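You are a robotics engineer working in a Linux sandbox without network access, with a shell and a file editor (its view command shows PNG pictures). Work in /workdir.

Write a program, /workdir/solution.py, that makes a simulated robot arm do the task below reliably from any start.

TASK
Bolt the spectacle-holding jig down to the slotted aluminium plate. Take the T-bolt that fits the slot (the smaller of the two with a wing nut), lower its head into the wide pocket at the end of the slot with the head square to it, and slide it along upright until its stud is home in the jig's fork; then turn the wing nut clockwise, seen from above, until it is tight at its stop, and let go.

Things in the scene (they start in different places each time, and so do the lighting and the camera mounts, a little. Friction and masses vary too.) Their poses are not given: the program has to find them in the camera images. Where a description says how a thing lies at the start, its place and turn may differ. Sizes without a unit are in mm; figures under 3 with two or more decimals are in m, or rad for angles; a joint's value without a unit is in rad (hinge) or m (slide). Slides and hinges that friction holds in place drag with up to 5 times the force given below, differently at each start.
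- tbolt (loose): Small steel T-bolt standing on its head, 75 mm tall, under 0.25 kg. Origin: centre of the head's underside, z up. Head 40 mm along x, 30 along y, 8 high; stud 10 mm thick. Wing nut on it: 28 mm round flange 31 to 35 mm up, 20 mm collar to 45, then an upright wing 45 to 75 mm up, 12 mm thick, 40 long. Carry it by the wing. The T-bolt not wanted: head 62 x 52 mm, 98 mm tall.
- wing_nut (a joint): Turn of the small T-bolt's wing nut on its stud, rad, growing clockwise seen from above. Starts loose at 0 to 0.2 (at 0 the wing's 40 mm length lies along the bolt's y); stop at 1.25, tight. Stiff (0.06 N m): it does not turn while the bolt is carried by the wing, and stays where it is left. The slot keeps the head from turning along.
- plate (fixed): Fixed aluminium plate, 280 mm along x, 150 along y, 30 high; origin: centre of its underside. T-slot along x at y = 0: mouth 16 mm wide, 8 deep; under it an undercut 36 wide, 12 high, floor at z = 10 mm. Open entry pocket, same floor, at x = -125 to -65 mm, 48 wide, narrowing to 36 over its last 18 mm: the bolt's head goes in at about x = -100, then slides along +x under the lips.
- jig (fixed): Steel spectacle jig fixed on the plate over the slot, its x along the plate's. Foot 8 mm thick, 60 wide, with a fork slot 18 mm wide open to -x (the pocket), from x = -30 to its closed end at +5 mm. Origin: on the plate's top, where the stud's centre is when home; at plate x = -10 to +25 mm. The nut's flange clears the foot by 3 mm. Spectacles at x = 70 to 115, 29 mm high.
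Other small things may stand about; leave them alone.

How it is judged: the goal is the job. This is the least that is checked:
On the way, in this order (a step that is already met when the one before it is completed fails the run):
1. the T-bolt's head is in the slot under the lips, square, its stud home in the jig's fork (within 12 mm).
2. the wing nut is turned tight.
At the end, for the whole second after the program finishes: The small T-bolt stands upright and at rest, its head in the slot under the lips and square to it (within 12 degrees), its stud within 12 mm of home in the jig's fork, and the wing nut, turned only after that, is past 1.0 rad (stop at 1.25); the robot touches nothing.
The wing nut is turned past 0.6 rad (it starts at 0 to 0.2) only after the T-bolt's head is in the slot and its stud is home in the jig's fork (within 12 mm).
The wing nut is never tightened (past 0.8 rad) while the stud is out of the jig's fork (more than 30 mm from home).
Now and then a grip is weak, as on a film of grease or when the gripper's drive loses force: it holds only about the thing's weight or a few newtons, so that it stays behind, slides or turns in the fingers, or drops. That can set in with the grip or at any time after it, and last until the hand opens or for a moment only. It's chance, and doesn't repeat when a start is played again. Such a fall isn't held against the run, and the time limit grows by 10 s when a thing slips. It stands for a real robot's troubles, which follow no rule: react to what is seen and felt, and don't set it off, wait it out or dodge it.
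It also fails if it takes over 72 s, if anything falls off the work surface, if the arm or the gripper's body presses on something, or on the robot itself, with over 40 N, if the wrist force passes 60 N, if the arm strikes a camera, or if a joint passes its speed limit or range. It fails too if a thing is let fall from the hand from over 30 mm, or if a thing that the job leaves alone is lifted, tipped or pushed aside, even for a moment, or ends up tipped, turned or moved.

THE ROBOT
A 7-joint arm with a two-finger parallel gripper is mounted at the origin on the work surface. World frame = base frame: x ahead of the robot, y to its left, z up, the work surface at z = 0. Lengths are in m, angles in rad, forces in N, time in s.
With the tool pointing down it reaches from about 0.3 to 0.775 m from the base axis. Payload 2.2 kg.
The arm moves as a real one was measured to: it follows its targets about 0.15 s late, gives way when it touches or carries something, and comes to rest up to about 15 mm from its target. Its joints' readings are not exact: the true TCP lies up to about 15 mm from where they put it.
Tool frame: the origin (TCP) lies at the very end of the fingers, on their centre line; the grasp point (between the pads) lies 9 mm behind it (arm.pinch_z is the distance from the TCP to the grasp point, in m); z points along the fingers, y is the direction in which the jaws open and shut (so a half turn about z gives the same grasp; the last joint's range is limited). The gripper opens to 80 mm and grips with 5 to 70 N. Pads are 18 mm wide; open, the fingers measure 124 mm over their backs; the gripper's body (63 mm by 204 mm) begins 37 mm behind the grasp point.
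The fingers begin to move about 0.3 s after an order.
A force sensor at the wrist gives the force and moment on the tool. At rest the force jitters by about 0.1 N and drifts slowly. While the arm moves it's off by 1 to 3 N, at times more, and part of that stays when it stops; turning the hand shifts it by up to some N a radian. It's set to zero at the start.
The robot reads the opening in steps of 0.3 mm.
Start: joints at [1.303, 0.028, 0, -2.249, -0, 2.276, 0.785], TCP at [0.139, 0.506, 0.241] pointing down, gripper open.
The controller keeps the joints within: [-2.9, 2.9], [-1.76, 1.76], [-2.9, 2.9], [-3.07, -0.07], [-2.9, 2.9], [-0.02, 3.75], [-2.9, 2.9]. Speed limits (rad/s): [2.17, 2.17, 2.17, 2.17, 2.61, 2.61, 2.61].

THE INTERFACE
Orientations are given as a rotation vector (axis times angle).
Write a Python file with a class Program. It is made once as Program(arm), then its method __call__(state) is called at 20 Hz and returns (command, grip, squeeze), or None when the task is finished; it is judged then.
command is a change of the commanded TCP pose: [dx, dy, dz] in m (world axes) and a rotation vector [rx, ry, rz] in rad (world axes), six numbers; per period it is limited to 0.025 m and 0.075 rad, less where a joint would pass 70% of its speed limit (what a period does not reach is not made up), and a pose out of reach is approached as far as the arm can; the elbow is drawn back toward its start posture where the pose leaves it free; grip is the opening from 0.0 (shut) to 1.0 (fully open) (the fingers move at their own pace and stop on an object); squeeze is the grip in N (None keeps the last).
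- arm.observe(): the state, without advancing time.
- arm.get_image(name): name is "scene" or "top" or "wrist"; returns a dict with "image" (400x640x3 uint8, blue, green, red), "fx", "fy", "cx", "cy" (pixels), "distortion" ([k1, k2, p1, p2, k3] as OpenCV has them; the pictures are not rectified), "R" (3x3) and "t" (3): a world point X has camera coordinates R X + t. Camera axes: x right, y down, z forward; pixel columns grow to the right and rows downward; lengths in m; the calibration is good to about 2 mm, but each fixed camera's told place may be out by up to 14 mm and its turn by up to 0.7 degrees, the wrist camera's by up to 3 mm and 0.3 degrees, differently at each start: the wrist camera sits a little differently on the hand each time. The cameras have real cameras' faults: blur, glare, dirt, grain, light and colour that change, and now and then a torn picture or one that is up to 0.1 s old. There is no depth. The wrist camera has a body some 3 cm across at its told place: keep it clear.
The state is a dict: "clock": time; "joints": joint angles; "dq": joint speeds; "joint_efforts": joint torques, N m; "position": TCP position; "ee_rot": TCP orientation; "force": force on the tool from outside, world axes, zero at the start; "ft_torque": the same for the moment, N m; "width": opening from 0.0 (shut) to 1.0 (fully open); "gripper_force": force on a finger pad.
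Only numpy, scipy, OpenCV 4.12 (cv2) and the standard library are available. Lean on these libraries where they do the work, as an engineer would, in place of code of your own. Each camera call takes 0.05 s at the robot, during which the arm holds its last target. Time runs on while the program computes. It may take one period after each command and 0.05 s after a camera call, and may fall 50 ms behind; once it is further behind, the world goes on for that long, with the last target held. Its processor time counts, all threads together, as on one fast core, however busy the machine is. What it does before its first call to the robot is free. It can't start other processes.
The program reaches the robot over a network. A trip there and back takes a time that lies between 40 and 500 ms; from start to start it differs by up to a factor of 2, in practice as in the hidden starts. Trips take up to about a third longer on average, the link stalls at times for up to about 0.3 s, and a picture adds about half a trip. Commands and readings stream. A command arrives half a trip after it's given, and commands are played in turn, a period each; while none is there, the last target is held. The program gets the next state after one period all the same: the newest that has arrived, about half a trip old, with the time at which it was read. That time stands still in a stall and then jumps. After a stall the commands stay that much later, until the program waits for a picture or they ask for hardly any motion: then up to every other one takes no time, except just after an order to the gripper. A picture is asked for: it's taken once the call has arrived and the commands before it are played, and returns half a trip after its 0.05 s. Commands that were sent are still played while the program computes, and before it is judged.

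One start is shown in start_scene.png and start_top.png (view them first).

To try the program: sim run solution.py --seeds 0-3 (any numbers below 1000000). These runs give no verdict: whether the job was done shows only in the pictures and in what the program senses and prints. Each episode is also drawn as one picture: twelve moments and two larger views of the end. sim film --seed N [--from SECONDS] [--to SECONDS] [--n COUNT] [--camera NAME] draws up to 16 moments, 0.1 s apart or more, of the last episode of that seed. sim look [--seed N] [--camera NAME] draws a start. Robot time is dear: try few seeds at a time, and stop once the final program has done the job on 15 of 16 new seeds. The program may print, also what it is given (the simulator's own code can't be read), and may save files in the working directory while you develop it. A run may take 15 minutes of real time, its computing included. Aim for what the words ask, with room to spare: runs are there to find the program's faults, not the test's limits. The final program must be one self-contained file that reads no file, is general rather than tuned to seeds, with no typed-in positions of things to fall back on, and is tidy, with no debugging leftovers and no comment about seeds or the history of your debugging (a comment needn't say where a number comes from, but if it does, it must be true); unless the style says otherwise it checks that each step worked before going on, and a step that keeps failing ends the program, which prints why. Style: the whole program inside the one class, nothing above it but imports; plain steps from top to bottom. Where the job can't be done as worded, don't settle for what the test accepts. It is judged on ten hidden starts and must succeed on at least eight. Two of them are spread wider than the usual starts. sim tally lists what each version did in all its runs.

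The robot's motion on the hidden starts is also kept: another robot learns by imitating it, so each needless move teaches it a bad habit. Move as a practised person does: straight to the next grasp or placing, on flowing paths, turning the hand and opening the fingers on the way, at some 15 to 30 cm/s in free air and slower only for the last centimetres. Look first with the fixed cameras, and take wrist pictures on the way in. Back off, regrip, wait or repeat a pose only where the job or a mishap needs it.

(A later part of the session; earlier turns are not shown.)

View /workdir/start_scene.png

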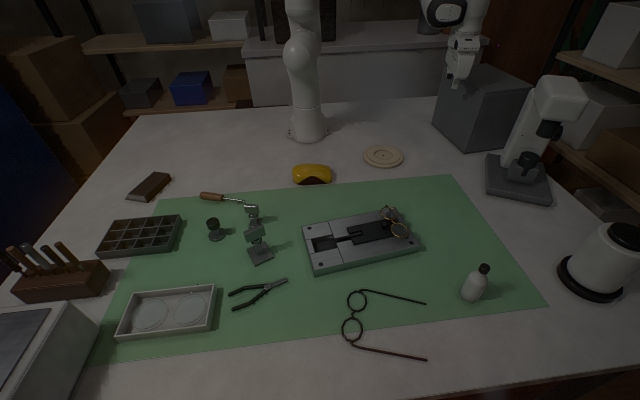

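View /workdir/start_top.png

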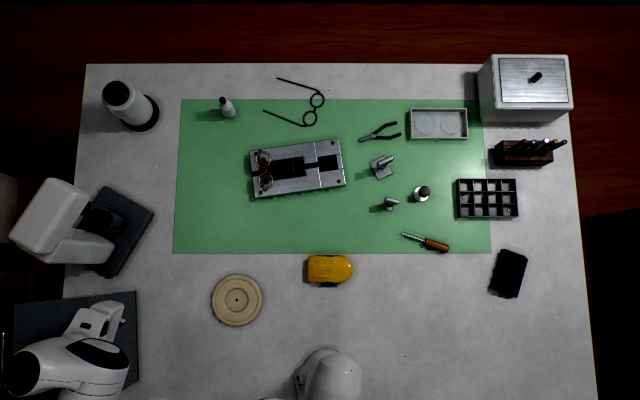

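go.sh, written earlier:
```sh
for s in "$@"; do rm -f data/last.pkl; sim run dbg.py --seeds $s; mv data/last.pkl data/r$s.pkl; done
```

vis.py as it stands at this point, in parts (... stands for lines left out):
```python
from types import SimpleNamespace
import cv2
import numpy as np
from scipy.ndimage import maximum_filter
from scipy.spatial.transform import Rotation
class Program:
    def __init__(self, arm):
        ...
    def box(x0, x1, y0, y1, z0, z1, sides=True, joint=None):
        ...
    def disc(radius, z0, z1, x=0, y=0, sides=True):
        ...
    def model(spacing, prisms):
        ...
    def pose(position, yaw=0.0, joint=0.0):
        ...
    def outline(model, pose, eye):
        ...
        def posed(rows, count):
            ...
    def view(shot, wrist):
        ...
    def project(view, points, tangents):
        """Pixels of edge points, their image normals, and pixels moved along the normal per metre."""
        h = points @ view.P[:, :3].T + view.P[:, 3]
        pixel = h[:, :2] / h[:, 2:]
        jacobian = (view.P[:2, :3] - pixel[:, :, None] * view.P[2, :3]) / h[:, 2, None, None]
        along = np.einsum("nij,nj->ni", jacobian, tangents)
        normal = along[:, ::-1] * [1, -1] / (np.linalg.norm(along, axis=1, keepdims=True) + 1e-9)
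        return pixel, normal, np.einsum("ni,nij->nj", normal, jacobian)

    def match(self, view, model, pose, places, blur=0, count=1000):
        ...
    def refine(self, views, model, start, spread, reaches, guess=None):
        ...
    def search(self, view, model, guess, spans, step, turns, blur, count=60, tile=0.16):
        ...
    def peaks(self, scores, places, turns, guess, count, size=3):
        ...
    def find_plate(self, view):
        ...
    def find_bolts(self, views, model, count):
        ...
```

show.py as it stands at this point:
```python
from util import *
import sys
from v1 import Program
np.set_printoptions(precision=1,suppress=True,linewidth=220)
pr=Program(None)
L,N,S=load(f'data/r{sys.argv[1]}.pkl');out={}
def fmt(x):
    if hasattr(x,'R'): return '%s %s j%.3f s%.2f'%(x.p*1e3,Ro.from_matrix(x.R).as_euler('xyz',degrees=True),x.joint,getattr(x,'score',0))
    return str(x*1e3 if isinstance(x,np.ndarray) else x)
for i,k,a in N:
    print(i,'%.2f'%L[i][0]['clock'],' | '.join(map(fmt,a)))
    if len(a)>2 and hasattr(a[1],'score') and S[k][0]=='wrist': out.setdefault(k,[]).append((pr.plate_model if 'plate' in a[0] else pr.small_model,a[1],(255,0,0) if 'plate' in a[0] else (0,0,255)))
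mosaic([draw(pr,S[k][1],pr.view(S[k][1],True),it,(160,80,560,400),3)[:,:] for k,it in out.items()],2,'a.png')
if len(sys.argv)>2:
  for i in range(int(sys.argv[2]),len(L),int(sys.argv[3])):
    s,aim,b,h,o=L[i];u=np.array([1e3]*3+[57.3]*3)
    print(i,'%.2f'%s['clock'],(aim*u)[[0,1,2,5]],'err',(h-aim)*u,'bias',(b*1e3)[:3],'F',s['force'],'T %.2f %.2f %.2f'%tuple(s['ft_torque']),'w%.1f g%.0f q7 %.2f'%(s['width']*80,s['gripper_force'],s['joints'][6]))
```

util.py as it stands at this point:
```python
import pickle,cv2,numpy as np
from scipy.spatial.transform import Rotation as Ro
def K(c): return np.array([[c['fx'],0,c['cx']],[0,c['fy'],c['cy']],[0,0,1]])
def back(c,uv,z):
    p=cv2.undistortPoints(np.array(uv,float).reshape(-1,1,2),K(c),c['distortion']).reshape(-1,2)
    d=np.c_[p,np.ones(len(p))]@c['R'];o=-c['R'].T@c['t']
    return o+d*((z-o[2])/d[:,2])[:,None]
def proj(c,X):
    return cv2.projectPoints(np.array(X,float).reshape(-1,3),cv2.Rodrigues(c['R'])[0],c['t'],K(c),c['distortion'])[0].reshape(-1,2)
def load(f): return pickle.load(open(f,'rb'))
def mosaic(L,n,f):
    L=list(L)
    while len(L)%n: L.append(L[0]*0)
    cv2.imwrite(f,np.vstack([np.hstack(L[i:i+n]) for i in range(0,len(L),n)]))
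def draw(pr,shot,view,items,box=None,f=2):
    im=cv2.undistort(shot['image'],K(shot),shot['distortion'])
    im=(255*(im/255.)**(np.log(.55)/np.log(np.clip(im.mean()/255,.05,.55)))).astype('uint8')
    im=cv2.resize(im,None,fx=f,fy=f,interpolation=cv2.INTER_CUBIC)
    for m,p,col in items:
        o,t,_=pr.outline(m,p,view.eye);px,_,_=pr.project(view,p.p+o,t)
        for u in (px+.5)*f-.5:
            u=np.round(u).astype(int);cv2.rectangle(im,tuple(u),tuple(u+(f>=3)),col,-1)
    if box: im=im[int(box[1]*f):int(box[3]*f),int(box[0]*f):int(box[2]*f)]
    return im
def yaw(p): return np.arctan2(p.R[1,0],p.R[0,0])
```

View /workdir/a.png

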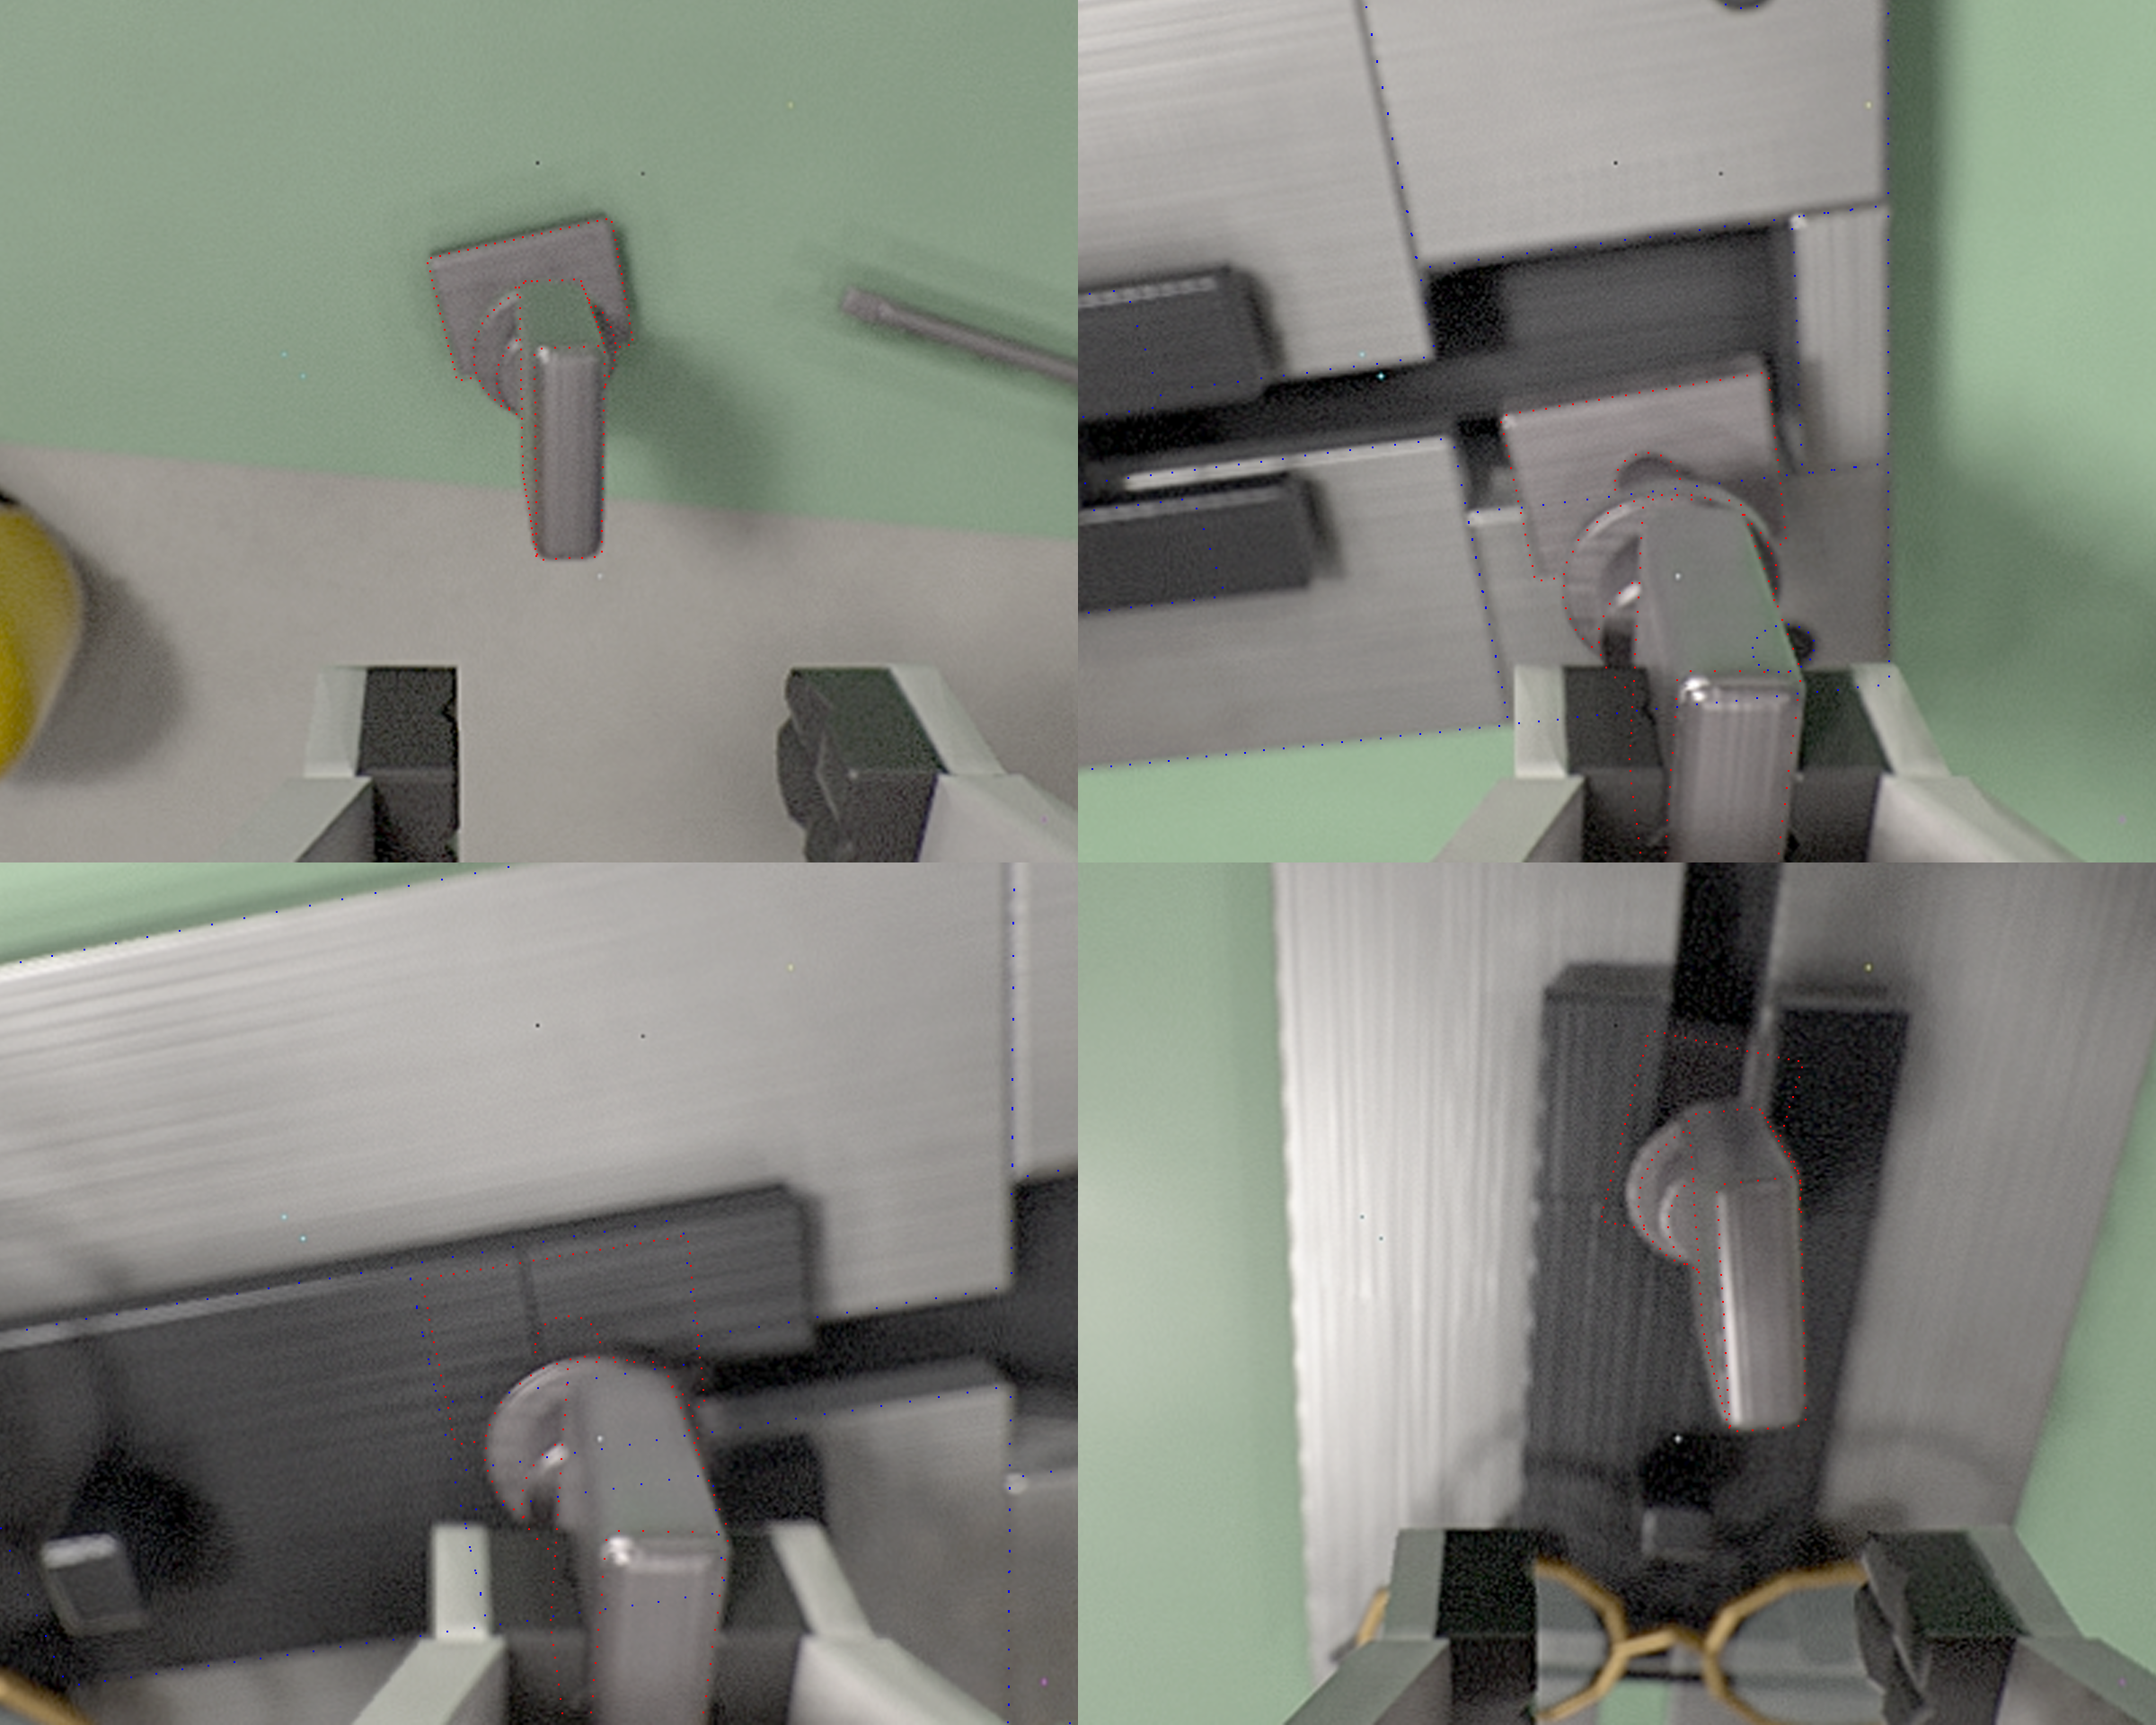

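```bash
cd /workdir; cat > solution.py <<'E'
from collections import deque
from types import SimpleNamespace

import cv2
import numpy as np
from scipy.interpolate import BSpline
from scipy.ndimage import maximum_filter
from scipy.spatial.transform import Rotation


class Program:
    """Bolts the jig down: pick the small T-bolt, seat it in the pocket, slide it home, tighten it.

    Things are found by fitting edge models to the pictures. A thing's pose has a place p, a
    rotation matrix R and a joint (the wing nut's turn, or the jig's place along the plate).
    A hand pose is the array [x, y, z, lean about x, lean about y, yaw].
    Each step is a generator of commands, and raises RuntimeError when its check fails.
    """

    PERIOD = 0.05
    ATTEMPTS = 5
    UP = np.array([0.0, 0.0, 1.0])
    RAISE = np.array([0.0, 0.0, 1.0, 0.0, 0.0, 0.0])
    FULL_OPENING, GRASP_OPENING, SQUEEZE = 0.080, 0.036, 50.0
    POCKET_X, FLOOR_Z, PLATE_TOP = -0.097, 0.010, 0.030
    TIGHT_TURN = 1.25 + 0.16  # the nut's stop plus the head's play in the slot
    LAST_JOINT_RANGE = 2.75

    def __init__(self, arm):
        cv2.setNumThreads(1)
        self.arm = arm
        self.build_models()
        self.opening = self.FULL_OPENING
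        self.held = None  # the bolt's pose in the hand's frame, while it is gripped
        self.free_force = None  # wrist force with the bolt hanging free, while the hand yields to contact
        self.steps = self.job()

    def __call__(self, state):
        self.state = state
        command = next(self.steps, None)
        return None if command is None else (command, self.opening / self.FULL_OPENING, self.SQUEEZE)

    # ------------------------------------------------------------------ the job

    def job(self):
        self.start_motion()
        if not any(self.survey() for _ in range(3)):
            print("Stopped: the fixed cameras do not show the plate and the small T-bolt.")
            return
        find = self.approach
        for _ in range(self.ATTEMPTS):
            try:
                yield from find()
                find = self.find_again
                yield from self.grasp()
                if not self.in_slot():
                    yield from self.carry()
                    yield from self.lower_into_pocket()
                yield from self.slide_home()
                yield from self.tighten()
                yield from self.let_go()
                yield from self.inspect()
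                print("Done: the T-bolt is home and tight.")
                return
            except RuntimeError as trouble:
                print(f"{self.state['clock']:.1f} s: {trouble}.")
                yield from self.let_go()
        print("Stopped: that step kept failing.")

    def survey(self):
        """Find the plate and the three bolts with the fixed cameras; False if they are not seen."""
        views = [self.view(self.arm.get_image(name), 0.6, 0.03) for name in ("top", "scene")]
        fits = [self.find_plate(view) for view in views]
        best = max(fits, key=lambda fit: fit.score)
        agreeing = [(view, fit) for view, fit in zip(views, fits)
                    if np.linalg.norm(fit.p - best.p) < 0.06 and fit.R[:, 0] @ best.R[:, 0] > 0.99]
        self.plate = self.pose(np.mean([fit.p for _, fit in agreeing], 0), best.R, best.joint)
        for view, fit in agreeing:  # the plate brings the two cameras into line with each other
            turn = fit.R @ self.plate.R.T
            shift = fit.p - turn @ self.plate.p
            view.P = view.P @ np.block([[turn, shift[:, None]], [np.zeros(3), 1]])
            view.eye = turn.T @ (view.eye - shift)
        self.large = self.find_standing(views, self.large_model, 8, 3)[0]
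        self.knob = self.find_standing(views, self.knob_model, 1, 3)[0]
        self.candidates = [bolt for bolt in self.find_standing(views, self.bolt_model, 8, 6)
                           if not self.is_other_thing(bolt)]
        self.note("survey", self.plate, self.large, self.knob, *self.candidates[:2])
        return best.score > 0.35 and any(bolt.score > 0.2 for bolt in self.candidates)

    def approach(self):
        """Go over the likeliest bolt, and measure it with the wrist camera."""
        if not self.candidates:
            raise RuntimeError("the small T-bolt is nowhere to be seen")
        self.bolt = rough = self.candidates.pop(0)
        self.opening = self.GRASP_OPENING
        over = np.r_[rough.p[:2], 0.13, 0, 0, self.grasp_yaw()]
        halfway = (self.aim + over) / 2
        halfway[2] = self.aim[2] + 0.03
        yield from self.move(halfway, over)
        for turns in (np.linspace(-0.3, 0.3, 5), np.arange(0, np.pi, 0.15)):
            view = yield from self.look()
            seen = self.locate(view, self.bolt_model, self.turned(rough, turns), [0.044, 0.044, 0.012], 0.004,
                               [0.02, 0.02, 0.01, 0.01, 0.01, 0.3, 0.1])
            self.note("bolt", seen, rough)
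            if seen.score > 0.35:
                break
        else:
            raise RuntimeError("the wrist camera does not confirm the bolt")
        for thing in (self.plate, self.large, self.knob):  # from the fixed cameras' frame into the arm's
            thing.p += seen.p - rough.p
        self.bolt = seen

    def grasp(self):
        """Come straight down on the wing and grip it; higher up if the large bolt is under the hand."""
        yaw = self.grasp_yaw()
        aside = np.abs((self.large.p - self.bolt.p) @ self.rotation([0, 0, 0, 0, 0, yaw]))
        crowded = aside[0] < 0.075 and aside[1] < 0.145 and not self.in_slot()
        grip = np.r_[self.bolt.p + self.bolt.R[:, 2] * (0.061 if crowded else 0.055), 0, 0, yaw]
        self.opening = self.GRASP_OPENING
        above = grip + self.RAISE * max(0.05, 0.75 * (self.aim[2] - grip[2]))
        yield from self.move(above, grip + self.RAISE * 0.035, grip, speed=0.18, brake=0.2)
        if not (yield from self.hold(2.5, lambda: np.all(np.abs(self.hand() - grip)[:3] < [0.004, 0.004, 0.008]))):
            raise RuntimeError("the hand did not get down over the wing")
        self.opening = 0.0
        yield from self.hold(2.0, lambda: self.width() < 0.0145)
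        self.take_hold(self.bolt)
        self.note("held", self.held, self.hand() - grip)
        self.check_grip()

    def carry(self):
        """Take the bolt over the pocket, as low as what stands in the way allows."""
        start, end = self.aim, self.hand_for(self.POCKET_X, self.PLATE_TOP + 0.02, self.slot_yaw(self.held.joint))
        line = np.linspace(start, end, 41)
        clear = np.full(len(line), end[2])
        for thing, radius, height in ((self.large, 0.080, 0.098), (self.knob, 0.065, 0.060)):
            near = np.linalg.norm(line[:, :2] - thing.p[:2], axis=1) < radius
            clear[near] = np.maximum(clear[near], end[2] + height - self.PLATE_TOP)
        tall = np.flatnonzero(clear > end[2])
        line[:, 2] = clear.max()
        if len(tall):
            route = [line[0], line[max(tall[0], 2)], line[min(tall[-1] + 2, 39)], line[-1], end]
        else:
            route = [line[0], line[8], end]
        yield from self.move(*route, until=self.check_grip)

    def lower_into_pocket(self):
        """Measure the pocket and the hanging bolt in one picture, then go down until the floor is felt."""
        for _ in range(3):
            view = yield from self.look()
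            self.check_grip()
            if not self.measure_plate(view):
                continue
            self.measure_held(view)
            free_force, yaw = self.state["force"], self.slot_yaw(self.held.joint)
            over, rim, floor, below = (self.hand_for(self.POCKET_X, self.FLOOR_Z + z, yaw)
                                       for z in (0.038, 0.025, -0.002, -0.010))

            def touches(force):
                self.check_grip()
                return self.state["force"][2] - free_force[2] > force

            if not (yield from self.move(over, rim, floor, speed=0.1, brake=0.08, until=lambda: touches(7))):
                yield from self.move(below, speed=0.005, until=lambda: touches(2.5) and self.head_height() < 0.005 or touches(7))
            self.note("floor", self.on_plate(self.carried().p))
            if self.head_height() < 0.006:
                self.free_force = free_force
                return
            yield from self.move(over, until=self.check_grip)
        yield from self.set_down()
        raise RuntimeError("the head does not go into the pocket")

    def slide_home(self):
        """Slide the bolt along the floor, yielding to the slot, until its stud meets the end of the fork."""
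        if self.free_force is None:
            self.free_force = self.state["force"] - 3 * self.UP
        along = np.r_[self.plate.R[:, 0], 0, 0, 0]
        route = []
        if self.on_plate(self.bolt.p)[0] < -0.075:
            route.append(self.hand_for(-0.085, self.FLOOR_Z, self.slot_yaw(self.held.joint)))
            route[0][2] = self.aim[2]
        start = route[0] if route else self.aim
        home = self.hand_for(self.plate.joint + 0.004, self.FLOOR_Z, start[5])
        route.append(start + along * ((home - start) @ along))

        def short_of_home():
            return self.plate.joint - self.on_plate(self.carried().p)[0]

        def stopped():
            self.check_grip()
            push = (self.free_force - self.state["force"]) @ along[:3]
            return push > (5 if short_of_home() < 0.003 else 14)

        felt = yield from self.move(*route, speed=0.08, brake=0.08, until=stopped)
        if not felt:
            felt = yield from self.move(self.aim + along * 0.025, speed=0.012, until=stopped)
        self.note("home", self.on_plate(self.carried().p), felt)
        if not felt or abs(short_of_home()) > 0.008:
            raise RuntimeError("the stud did not come home in the fork")

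    def tighten(self):
        """Turn the wing clockwise about the stud until the stop is felt."""
        slack_torque = self.state["ft_torque"][2]
        lever = self.rotation(self.aim) @ (self.held.p + 0.03 * self.held.R[:, 2])
        start = self.aim

        def turned_by(angle):
            return start + np.r_[lever - self.about(self.UP, -angle) @ lever, 0, 0, -angle]

        def tight():
            self.check_grip()
            return self.state["ft_torque"][2] - slack_torque > 0.55

        left = max(self.TIGHT_TURN + 0.05 - self.wing_turn(self.carried()), 0.05)
        felt = yield from self.move(*map(turned_by, np.linspace(0, left, 6)[1:]), speed=0.22, brake=0.25, until=tight)
        if not felt:
            felt = yield from self.move(turned_by(left + 0.2), speed=0.02, until=tight)
        self.note("tight", self.wing_turn(self.carried()), felt)
        if not felt or self.wing_turn(self.carried()) < self.TIGHT_TURN - 0.15:
            raise RuntimeError("the wing nut did not come to its stop")

    def let_go(self):
        """Ease off, open the fingers and rise clear of the wing."""
        gripping = self.held is not None and self.width() > 0.008
        self.opening = max(self.GRASP_OPENING, self.width() + 0.012) if gripping else self.GRASP_OPENING
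        if gripping:
            self.bolt = self.carried()
            yield from self.hold(2.0, lambda: self.width() > self.opening - 0.016)
        self.held = self.free_force = None
        if self.aim[2] < self.bolt.p[2] + 0.11:
            yield from self.move(self.aim + self.RAISE * (self.bolt.p[2] + 0.125 - self.aim[2]))

    def inspect(self):
        """Check in a wrist picture that the bolt was left home and tight."""
        view = yield from self.look()
        seen = self.locate(view, self.nut_model, self.turned(self.bolt, np.linspace(-0.3, 0.9, 9)),
                           [0.016, 0.016, 0.004], 0.004, [0.01, 0.01, 0.003, 0.02, 0.02, 0.3, 0.001])
        self.note("end", seen, self.bolt, self.wing_turn(seen))
        if seen.score > 0.3:
            self.bolt = seen
        if self.wing_turn(self.bolt) < self.TIGHT_TURN - 0.15 or self.plate.joint - self.on_plate(self.bolt.p)[0] > 0.009:
            raise RuntimeError("the bolt was not left home and tight")

    # ------------------------------------------------------------------ after a mishap

    def find_again(self):
        """Look for the bolt where it was last felt."""
        if self.in_slot():
            view = yield from self.look()
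            seen = self.locate(view, self.nut_model, self.turned(self.bolt, np.linspace(-0.3, 1.2, 11)),
                               [0.028, 0.028, 0.004], 0.004, [0.01, 0.01, 0.003, 0.03, 0.03, 0.3, 0.001])
            self.note("nut", seen, self.bolt)
            if seen.score > 0.3:
                self.bolt = seen
                return
        over = np.r_[self.bolt.p[:2], self.plate.p[2] + 0.17, 0, 0, self.aim[5]]
        yield from self.move(np.r_[self.aim[:2], over[2:]], over)
        view = yield from self.look()
        rough = self.pose(np.r_[self.bolt.p[:2], self.plate.p[2] + 0.015], np.eye(3), self.bolt.joint)
        seen = self.locate(view, self.bolt_model, self.turned(rough, np.arange(0, np.pi, 0.2)), [0.09, 0.09, 0.015], 0.005,
                           [0.02, 0.02, 0.01, 0.02, 0.02, 0.3, 0.03])
        self.note("bolt again", seen, self.bolt)
        if seen.score < 0.4:
            raise RuntimeError("the bolt is not to be seen where it was lost")
        self.bolt = seen

    def set_down(self):
        """Lower the held bolt until it rests on something."""
        free_force = self.state["force"]
        yield from self.move(self.aim - self.RAISE * 0.05, speed=0.02,
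                             until=lambda: self.state["force"][2] - free_force[2] > 3)

    # ------------------------------------------------------------------ the bolt, the hand and the plate

    def width(self):
        return self.state["width"] * self.FULL_OPENING

    def check_grip(self):
        """Follow the held bolt; fail if it has left the fingers or forced them apart."""
        if self.width() < 0.009:
            raise RuntimeError("the bolt is not between the fingers")
        self.bolt = self.carried()
        if self.width() > 0.016:
            raise RuntimeError("the fingers are not shut on the wing")

    def take_hold(self, bolt):
        """Note how the bolt sits in the hand; the jaws have drawn the wing square to themselves."""
        hand = self.hand()
        R = self.rotation(hand)
        p, held = R.T @ (bolt.p - hand[:3]), R.T @ bolt.R
        across = held @ self.about(self.UP, -bolt.joint)[:, 0]
        square = Rotation.align_vectors([[0, np.sign(across[1]), 0]], [across])[0].as_matrix()
        self.held = self.pose(p, square @ held, bolt.joint)

    def carried(self):
        hand = self.hand()
        R = self.rotation(hand)
        return self.pose(hand[:3] + R @ self.held.p, R @ self.held.R, self.held.joint)

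    def on_plate(self, point):
        return (point - self.plate.p) @ self.plate.R

    def head_height(self):
        return self.on_plate(self.carried().p)[2] - self.FLOOR_Z

    def in_slot(self):
        x, y, z = self.on_plate(self.bolt.p)
        return -0.115 < x < 0.04 and abs(y) < 0.015 and z < self.FLOOR_Z + 0.008

    def is_other_thing(self, bolt):
        on_plate = np.all(np.abs(self.on_plate(bolt.p)[:2]) < [0.145, 0.08])
        return on_plate or any(np.linalg.norm(thing.p - bolt.p) < 0.04 and thing.score > bolt.score
                               for thing in (self.large, self.knob))

    @staticmethod
    def heading(pose):
        return np.arctan2(pose.R[1, 0], pose.R[0, 0])

    def wing_turn(self, bolt):
        """The wing's clockwise turn from lying square across the slot."""
        return (self.heading(self.plate) - self.heading(bolt) + bolt.joint + 0.8) % np.pi - 0.8

    def pick_yaw(self, yaw, place, liked, turn=0.0):
        """Of the like grasps half a turn apart, the one nearest the liked yaw that leaves the last joint room to turn."""
        options = yaw + np.pi * np.arange(-3, 4)
        last_joint = np.arctan2(place[1], place[0]) + np.pi / 4 - options
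        excess = np.maximum(np.maximum(-last_joint, last_joint + turn) - self.LAST_JOINT_RANGE, 0)
        return options[np.argmin(100 * excess + np.abs(options - liked))]

    def slot_yaw(self, nut):
        """The hand's yaw with the head square to the slot."""
        home = self.plate.p + self.plate.joint * self.plate.R[:, 0]
        liked = 0.0 if self.held is None else self.aim[5]
        return self.pick_yaw(self.heading(self.plate) + np.pi / 2 - nut, home, liked, self.TIGHT_TURN + 0.05 - nut)

    def grasp_yaw(self):
        yaw = self.heading(self.bolt) + np.pi / 2 - self.bolt.joint
        if self.in_slot():
            return self.pick_yaw(yaw, self.bolt.p, self.aim[5], self.TIGHT_TURN + 0.05 - self.wing_turn(self.bolt))
        liked = self.aim[5] if self.opening < self.FULL_OPENING and np.linalg.norm(self.aim[:2] - self.bolt.p[:2]) < 0.08 else self.slot_yaw(self.bolt.joint)
        return self.pick_yaw(yaw, self.bolt.p, liked)

    def hand_for(self, x, z, yaw):
        """The hand pose near this yaw that holds the bolt upright and square at (x, 0, z) of the plate."""
        angles = min((self.angles(self.plate.R @ self.about(self.UP, half) @ self.held.R.T, yaw) for half in (0, np.pi)),
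                     key=lambda a: abs(a[2] - yaw))
        place = self.plate.p + self.plate.R @ [x, 0, z]
        return np.r_[place - self.rotation(np.r_[0, 0, 0, angles]) @ self.held.p, angles]

    # ------------------------------------------------------------------ motion

    def start_motion(self):
        self.aim = np.zeros(6)
        self.aim = self.sent = self.hand()
        self.bias = np.zeros(6)
        self.recent = deque([self.aim], 18)
        self.clock = self.state["clock"]

    @staticmethod
    def about(axis, angle):
        return Rotation.from_rotvec(axis * angle).as_matrix()

    @staticmethod
    def rotation(hand):
        return (Rotation.from_rotvec([hand[3], hand[4], 0]) * Rotation.from_euler("xz", [np.pi, hand[5]])).as_matrix()

    def angles(self, R, near_yaw):
        lean = Rotation.align_vectors([R[:, 2]], [-self.UP])[0]
        x = lean.inv().apply(R[:, 0])
        return np.r_[lean.as_rotvec()[:2], np.unwrap([near_yaw, np.arctan2(x[1], x[0])])[1]]

    def hand(self):
        R = Rotation.from_rotvec(self.state["ee_rot"]).as_matrix()
        return np.r_[self.state["position"], self.angles(R, self.aim[5])]

    def command(self, aim):
        """One period's command. A bias cancels the arm's sag in free air, and yields to the load in contact."""
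        self.aim = aim
        self.recent.append(aim)
        elapsed, self.clock = min(self.state["clock"] - self.clock, 0.1), self.state["clock"]
        if self.free_force is None:
            hand = self.hand()  # readings are late, so only what lies outside the recent aims counts as sag
            sag = hand - np.clip(hand, np.min(self.recent, 0), np.max(self.recent, 0))
            limit = np.array([1, 1, 1, 4, 4, 4])
            self.bias = np.clip(self.bias - elapsed * np.clip(sag, -0.008 * limit, 0.008 * limit), -0.02 * limit, 0.02 * limit)
        else:
            load = self.state["force"] - self.free_force - 4 * self.UP
            self.bias[:3] += 0.0007 * elapsed * (load - np.clip(load, [-2.5, -2.5, -1.5], [2.5, 2.5, 1.5]))
        target = aim + self.bias
        turn = Rotation.from_matrix(self.rotation(target) @ self.rotation(self.sent).T).as_rotvec()
        shift, self.sent = target[:3] - self.sent[:3], target
        return np.r_[shift, turn]

    def move(self, *points, speed=0.27, brake=0.35, until=None):
        """Follow a smooth curve past the points to the last; True if `until` cut it short."""
        points = np.array([self.aim, *points])
        degree = min(2, len(points) - 1)
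        knots = np.r_[[0] * degree, np.linspace(0, 1, len(points) - degree + 1), [1] * degree]
        path = BSpline(knots, points, degree)(np.linspace(0, 1, 200))
        legs = np.diff(path, axis=0) * [1, 1, 1, 0.22, 0.22, 0.22]
        lengths = np.linalg.norm(legs, axis=1) + 1e-9
        way = np.r_[0, np.cumsum(lengths)]
        bend = np.linalg.norm(np.diff(legs / lengths[:, None], axis=0), axis=1) / lengths[1:]
        squared = np.r_[speed ** 2, np.minimum(speed ** 2, 0.8 / (bend + 1e-9)), 0]
        squared = np.minimum.accumulate((squared + 2 * brake * way)[::-1])[::-1] - 2 * brake * way
        done = pace = 0.0
        while done < way[-1]:
            if until and until():
                return True
            pace = min(pace + 0.6 * self.PERIOD, np.sqrt(max(np.interp(done, way, squared), 1e-6)))
            done += pace * self.PERIOD
            yield self.command(np.array([np.interp(done, way, column) for column in path.T]))
        return False

    def hold(self, seconds, until=None):
        """Keep the aim; True if `until` came about in time."""
        for _ in range(round(seconds / self.PERIOD)):
            if until and until():
                return True
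            yield self.command(self.aim)
        return False

    def look(self):
        """A wrist picture, once the arm has caught up with its aim."""
        yield from self.hold(0.2)
        shot = self.arm.get_image("wrist")
        self.state = self.arm.observe()
        self.recent.extend([self.aim] * self.recent.maxlen)
        return self.view(shot, 1.2, 0.012)

    # ------------------------------------------------------------------ finding things

    def find_plate(self, view):
        """Search the arm's reach for the plate in a fixed camera's picture."""
        turns = self.turned(self.pose([0.54, 0, 0], np.eye(3), 0.008), np.arange(0, 2 * np.pi, np.pi / 20))
        scores, grid = self.search(view, self.plate_model, turns, [0.24, 0.39, 0], 0.015, 2.5, tile=1)
        fits = []
        for rough in self.peaks(scores, grid, turns, 3):
            nudges = self.turned(rough, np.linspace(-0.08, 0.08, 5))
            near = self.peaks(*self.search(view, self.plate_model, nudges, [0.02, 0.02, 0], 0.004, 1), nudges, 1)[0]
            fits.append(self.refine(view, self.plate_model, near, [0.02, 0.02, 1e-4, 1e-3, 1e-3, 0.2, 0.012], [4, 3, 2, 2]))
        return max(fits, key=lambda fit: fit.score)

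    def find_standing(self, views, model, headings, count):
        """The likeliest poses, best first, of a bolt standing within reach, by both fixed cameras."""
        def both(poses, spans, step, blur):
            results = [self.search(view, model, poses, spans, step, blur, samples=50, tile=0.235) for view in views]
            return sum(s + maximum_filter(s, (1, 3, 3, 1)) for s, _ in results), results[0][1]

        turns = self.turned(self.pose([0.53, 0, 0], np.eye(3), 0.1), np.arange(headings) * np.pi / headings)
        found = []
        for rough in self.peaks(*both(turns, [0.23, 0.46, 0], 0.005, 0.8), turns, count, (2 * headings, 7, 7, 1)):
            nudges = self.turned(rough, np.arange(2 * headings) * np.pi / (2 * headings))
            near = self.peaks(*both(nudges, [0.01, 0.01, 0], 0.002, 0), nudges, 1)[0]
            near.score = np.mean([self.refine(view, model, near, [0.004, 0.004, 1e-4, 1e-3, 1e-3, 0.2, 0.03], [2, 1.5]).score
                                  for view in views])
            found.append(near)
        return sorted(found, key=lambda pose: -pose.score)

    def measure_plate(self, view):
        """Update the plate's pose and the jig's place from a wrist picture; False if the fit is poor."""
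        spread = [0.02, 0.02, 0.01, 0.015, 0.015, 0.05, 0.003]
        plate = self.locate(view, self.plate_model, self.turned(self.plate, [-0.04, 0, 0.04]), [0.028, 0.028, 0.008], 0.004, spread)
        jigs = [self.pose(plate.p, plate.R, x) for x in np.arange(-0.016, 0.032, 0.001)]
        jig = max(jigs, key=lambda pose: self.match(view, self.plate_model, pose, pose.p[None], 1)[0])
        plate = self.refine(view, self.plate_model, jig, spread, [4, 3])
        self.note("plate", plate, self.plate)
        if plate.score > 0.22:
            self.plate = plate
        return plate.score > 0.22

    def measure_held(self, view):
        """Update how the bolt sits in the hand from a wrist picture; it may have slid or swung between the pads."""
        expected, hand = self.carried(), self.hand()
        seen = self.locate(view, self.bolt_model, [expected], [0.004] * 3, 0.002, [0.003, 0.003, 0.002, 0.01, 0.01, 0.01, 0.03])
        R = self.rotation(hand)
        pads = hand[:3] - self.arm.pinch_z * R[:, 2]
        swings = [self.pose(pads + swing @ (expected.p - pads) - 0.006 * self.UP, swing @ expected.R, expected.joint)
                  for swing in (self.about(R[:, 1], angle) for angle in np.linspace(-0.5, 0.5, 11))]
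        slipped = self.locate(view, self.bolt_model, swings, [0.009, 0.009, 0.009], 0.003, [0.004, 0.004, 0.004, 0.03, 0.03, 0.01, 0.03])
        self.note("inhand", seen, expected)
        self.note("slipped", slipped, expected)
        self.take_hold(slipped if slipped.score > seen.score + 0.06 else seen)

    # ------------------------------------------------------------------ edge models

    def build_models(self):
        box, disc = self.box, self.disc
        wing = box(-5.4, 5.4, -19.4, 19.4, 45.6, 74.4, joint="turn", sides=True)  # undersize for its rounded edges
        nut = [disc(14, 31, 35), disc(10, 35, 45), wing]
        self.nut_model = self.model(0.002, nut)
        self.bolt_model = self.model(0.002, [box(-20, 20, -15, 15, 0, 8), disc(5, 8, 31, sides=True), *nut])
        self.large_model = self.model(0.003, [box(-31, 31, -26, 26, 0, 8), disc(8, 8, 54, sides=True), disc(14, 54, 58),
                                              box(-5.4, 5.4, -28, 28, 68, 97.4, joint="turn", sides=True)])
        self.knob_model = self.model(0.004, [disc(25, 0, 8), disc(16, 41, 60, sides=True)])
        plate = [box(-140, -125, -24, 24, 0, 30), box(5, 115, -30, 30, 30, 38, joint="slide")]
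        for side in (-1, 1):
            plate += [box(-65, 140, 8 * side, 75 * side, 0, 30), box(-140, -65, 24 * side, 75 * side, 0, 30),
                      box(-30, 5, 9 * side, 30 * side, 30, 38, joint="slide"),
                      disc(6, 30, 30.2, -120, 63 * side), disc(6, 30, 30.2, 120, 63 * side)]
        self.plate_model = self.model(0.004, plate)

    @staticmethod
    def box(x0, x1, y0, y1, z0, z1, joint=None, sides=False):
        """A prism from sizes in mm. Its top edges are matched, and with `sides` its whole silhouette."""
        y0, y1 = sorted((y0, y1))
        return np.array([[x0, y0], [x1, y0], [x1, y1], [x0, y1]]) / 1e3, z0 / 1e3, z1 / 1e3, sides, joint

    @staticmethod
    def disc(radius, z0, z1, x=0, y=0, sides=False):
        angle = np.linspace(0, 2 * np.pi, 16, endpoint=False)
        return (radius * np.c_[np.cos(angle), np.sin(angle)] + [x, y]) / 1e3, z0 / 1e3, z1 / 1e3, sides, None

    def model(self, spacing, prisms):
        """Edge samples (point, tangent, two face normals, flags) and faces (point, normal, flags) of convex prisms."""
        edges, faces, first_face = [], [], []
        for corners, z0, z1, sides, joint in prisms:
            moves = [joint == "turn", joint == "slide"]
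            low, high = (np.c_[corners, np.full(len(corners), z)] for z in (z0, z1))
            out = np.cross(low - np.roll(low, 1, 0), self.UP)
            out /= np.linalg.norm(out, axis=1, keepdims=True)
            first_face.append(len(faces))
            faces += [np.r_[p, n, moves] for p, n in [(low[0], -self.UP), (high[0], self.UP), *zip(low, out)]]
            for i in range(len(corners)):
                lines = [(high[i - 1], high[i], self.UP, out[i], True)]
                if sides:
                    lines += [(low[i - 1], low[i], -self.UP, out[i], False), (low[i - 1], high[i - 1], out[i - 1], out[i], False)]
                for a, b, n1, n2, on_top in lines:
                    length = np.linalg.norm(b - a)
                    count = max(1, round(length / spacing))
                    edges += [np.r_[a + (b - a) * (k + 0.5) / count, (b - a) / length, n1, n2, moves, on_top]
                              for k in range(count)]
        return SimpleNamespace(edges=np.array(edges), faces=np.array(faces), first_face=first_face)

    @staticmethod
    def pose(place, R, joint):
        return SimpleNamespace(p=np.array(place, float), R=R, joint=joint)

    def turned(self, pose, angles):
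        return [self.pose(pose.p, self.about(self.UP, angle) @ pose.R, pose.joint) for angle in angles]

    def outline(self, model, pose, eye):
        """The edge samples seen from the eye, in world axes: offsets, tangents, motion per unit of the joint."""
        turn = self.about(self.UP, pose.joint)

        def posed(rows, count):
            vectors = rows[:, :3 * count].reshape(-1, count, 3).copy()
            turning, sliding = rows[:, 3 * count] > 0, rows[:, 3 * count + 1] > 0
            vectors[turning] = vectors[turning] @ turn
            vectors[sliding, 0, 0] += pose.joint
            return *vectors.transpose(1, 0, 2), turning, sliding

        point, tangent, n1, n2, turning, sliding = posed(model.edges, 4)
        anchor, normal, _, _ = posed(model.faces, 2)
        ray = (eye - pose.p) @ pose.R - point
        front1, front2 = (ray * n1).sum(1) > 0, (ray * n2).sum(1) > 0
        seen = np.flatnonzero((front1 != front2) | (front1 & (model.edges[:, -1] > 0)))
        rate = ray[seen] @ normal.T + 1e-12  # a sample is hidden if its ray to the eye runs through a prism
        hit = ((anchor * normal).sum(1) - 2e-4 - point[seen] @ normal.T) / rate
        enter = np.maximum.reduceat(np.where(rate < 0, hit, 0), model.first_face, axis=1)
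        leave = np.minimum.reduceat(np.where(rate > 0, hit, 1), model.first_face, axis=1)
        seen = seen[~(enter < leave).any(1)]
        motion = np.c_[point[:, 1] * turning + sliding, -point[:, 0] * turning, np.zeros(len(point))]
        return point[seen] @ pose.R.T, tangent[seen] @ pose.R.T, motion[seen] @ pose.R.T

    # ------------------------------------------------------------------ fitting models to pictures

    @staticmethod
    def view(shot, smoothing, faintest):
        """A picture's edges in brightness and colour, as (cos, sin) of twice the normal's angle times the strength."""
        K = np.array([[shot["fx"], 0, shot["cx"]], [0, shot["fy"], shot["cy"]], [0, 0, 1]])
        image = cv2.undistort(shot["image"], K, np.array(shot["distortion"], float)).astype(np.float32)
        image = np.log(cv2.GaussianBlur(image, (0, 0), smoothing) + 20)
        image = cv2.transform(image, np.array([[0.33, 0.33, 0.33], [-0.75, 1.5, -0.75]]))
        gx, gy = cv2.Scharr(image, -1, 1, 0, scale=1 / 32), cv2.Scharr(image, -1, 0, 1, scale=1 / 32)
        xx, yy, xy = (cv2.transform(a * b, np.ones((1, 2))) for a, b in ((gx, gx), (gy, gy), (gx, gy)))
        noise = np.float32(6 * np.median((xx + yy)[::4, ::4]) + faintest ** 2)
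        edges = cv2.merge([xx - yy, 2 * xy])
        return SimpleNamespace(P=K @ np.c_[shot["R"], shot["t"]], eye=-shot["R"].T @ shot["t"], noise=noise,
                               edges=edges, levelled={0: edges / (xx + yy + noise)[..., None]})

    @staticmethod
    def project(view, points, tangents):
        """For edge samples: pixels, image normals, doubled-angle normals, and pixels moved along the normal per metre."""
        h = points @ view.P[:, :3].T + view.P[:, 3]
        pixel = h[:, :2] / h[:, 2:]
        jacobian = (view.P[:2, :3] - pixel[:, :, None] * view.P[2, :3]) / h[:, 2, None, None]
        along = np.einsum("nij,nj->ni", jacobian, tangents)
        n = along[:, ::-1] * [1, -1] / (np.linalg.norm(along, axis=1, keepdims=True) + 1e-9)
        doubled = np.c_[n[:, 0] ** 2 - n[:, 1] ** 2, 2 * n[:, 0] * n[:, 1]].astype(np.float32)
        return pixel, n, doubled, np.einsum("ni,nij->nj", n, jacobian)

    def match(self, view, model, pose, places, blur=0, samples=1000):
        """How well (at most 1) the picture's edges follow the model's outline, for each place of its origin."""
        if blur not in view.levelled:
            view.levelled[blur] = cv2.GaussianBlur(view.levelled[0], (0, 0), blur)
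        offset, tangent, _ = self.outline(model, pose, view.eye)
        pick = np.linspace(0, len(offset) - 1, min(samples, len(offset))).astype(int)
        doubled = self.project(view, pose.p + offset[pick], tangent[pick])[2]
        origins = (places @ view.P[:, :3].T + view.P[:, 3]).astype(np.float32)
        offsets = (offset[pick] @ view.P[:, :3].T).astype(np.float32)
        u, v, w = (origins[:, i, None] + offsets[:, i] for i in range(3))
        found = cv2.remap(view.levelled[blur], u / w, v / w, cv2.INTER_LINEAR)
        return found.reshape(len(places), -1) @ doubled.ravel() / len(pick)

    def search(self, view, model, poses, spans, step, blur, samples=100, tile=0.1):
        """Match each pose over a grid of shifts, drawing its outline once per tile; gives the scores and the grid."""
        axes = [np.arange(-round(span / step), round(span / step) + 1) * step for span in spans]
        grid = np.stack(np.meshgrid(*axes, indexing="ij"), -1)
        tiles = np.round(grid[..., :2] / tile) @ [1, 100]
        scores = np.empty((len(poses), *tiles.shape))
        for inside in (tiles == number for number in np.unique(tiles)):
            for score, pose in zip(scores, poses):
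                places = pose.p + grid[inside]
                score[inside] = self.match(view, model, self.pose(places.mean(0), pose.R, pose.joint), places, blur, samples)
        return scores, grid

    def peaks(self, scores, grid, poses, count, apart=3):
        """The poses at the highest local maxima of a search."""
        tops = np.argwhere(scores == maximum_filter(scores, apart))
        best = tops[np.argsort(-scores[tuple(tops.T)])[:count]]
        return [self.pose(poses[k].p + grid[tuple(cell)], poses[k].R, poses[k].joint) for k, *cell in best]

    def refine(self, view, model, guess, spread, reaches):
        """Pull a pose onto the edges within each reach (pixels); spread is the doubt in place, rotation and joint."""
        pose, spread = self.pose(guess.p, guess.R, guess.joint), np.array(spread)
        for reach in reaches:
            offset, tangent, motion = self.outline(model, pose, view.eye)
            pixel, normal, doubled, gain = self.project(view, pose.p + offset, tangent)
            steps = np.arange(-reach, reach + 0.1, 0.5)
            across = (pixel[:, None] + steps[:, None] * normal[:, None]).astype(np.float32)
            strength = np.maximum((cv2.remap(view.edges, across, None, cv2.INTER_LINEAR) * doubled[:, None]).sum(2), 0)
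            strength *= strength == maximum_filter(strength, (1, 3), mode="constant", cval=np.inf)
            merit = strength / (strength + 8 * view.noise) * np.exp(-0.7 * (steps / reach) ** 2)
            gap, trust = steps[merit.argmax(1)], 0.2 * merit.max(1)
            J = np.c_[gain, np.cross(offset, gain), (gain * motion).sum(1)] * spread
            to_guess = np.r_[guess.p - pose.p, Rotation.from_matrix(guess.R @ pose.R.T).as_rotvec(), guess.joint - pose.joint]
            change = np.zeros(7)
            for scale in np.maximum([reach, reach / 2, reach / 4], 0.8):
                weight = trust / (1 + ((gap - J @ change) / scale) ** 2)
                change = np.linalg.solve(J.T * weight @ J + np.eye(7), J.T * weight @ gap + to_guess / spread)
            change *= spread
            pose = self.pose(pose.p + change[:3], self.about(change[3:6], 1) @ pose.R, pose.joint + change[6])
        pose.score = self.match(view, model, pose, pose.p[None])[0]
        return pose

    def locate(self, view, model, poses, spans, step, spread, count=3):
        """The best fit in a wrist picture within the spans round any of the poses."""
        rough = self.peaks(*self.search(view, model, poses, spans, step, min(step * 1000, 4)), poses, count)
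        return max((self.refine(view, model, pose, spread, [10, 7, 5, 4, 3, 3]) for pose in rough), key=lambda fit: fit.score)

    def note(self, *a): pass
E
sed -i 's/from v1/from solution/' dbg.py show.py
sed -i 's/px,_,_=pr.project(view,p.p+o,t)/px=pr.project(view,p.p+o,t)[0]/' util.py
python3 - <<'E'
s=open('show.py').read()
s=s.replace("pr.view(S[k][1],True),it,(160,80,560,400),3)[:,:] for k,it in out.items()],2","pr.view(S[k][1],1.2,.012),it,(100,60,600,400),1.5 if len(out)>4 else 2) for k,it in out.items()],2").replace("pr.small_model","pr.nut_model if a[0] in('end','nut') else pr.bolt_model").replace("and S[k][0]=='wrist'","and S[k][0]=='wrist' and a[0]!='slipped'")
open('show.py','w').write(s)
s=open('util.py').read().replace("(f>=3)","(f>=2)");open('util.py','w').write(s)
E
cat > t3.py <<'E'
from util import *
import sys,time,glob
from solution import Program
np.set_printoptions(precision=3,suppress=True,linewidth=200)
class A:
    def get_image(s,n): return s.d[n]
a=A();pr=Program(a)
for f in sorted(glob.glob('data/[sr][0-9]*.pkl')):
    d=load(f);a.d=d if isinstance(d,dict) else {n:r for n,r,_ in d[2][:2]}
    t=time.process_time();ok=pr.survey()
    print(f,ok,'%.2f'%(time.process_time()-t),'L %.2f K %.2f'%(pr.large.score,pr.knob.score),[(b.p[:2].round(3).tolist(),round(float(b.score),2)) for b in pr.candidates[:2]],'dL %.3f dK %.3f'%tuple(np.linalg.norm(t.p-pr.candidates[0].p) for t in(pr.large,pr.knob)))
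E
OMP_NUM_THREADS=1 python3 t3.py; sh go.sh 4; python3 show.py 4 60 4
```

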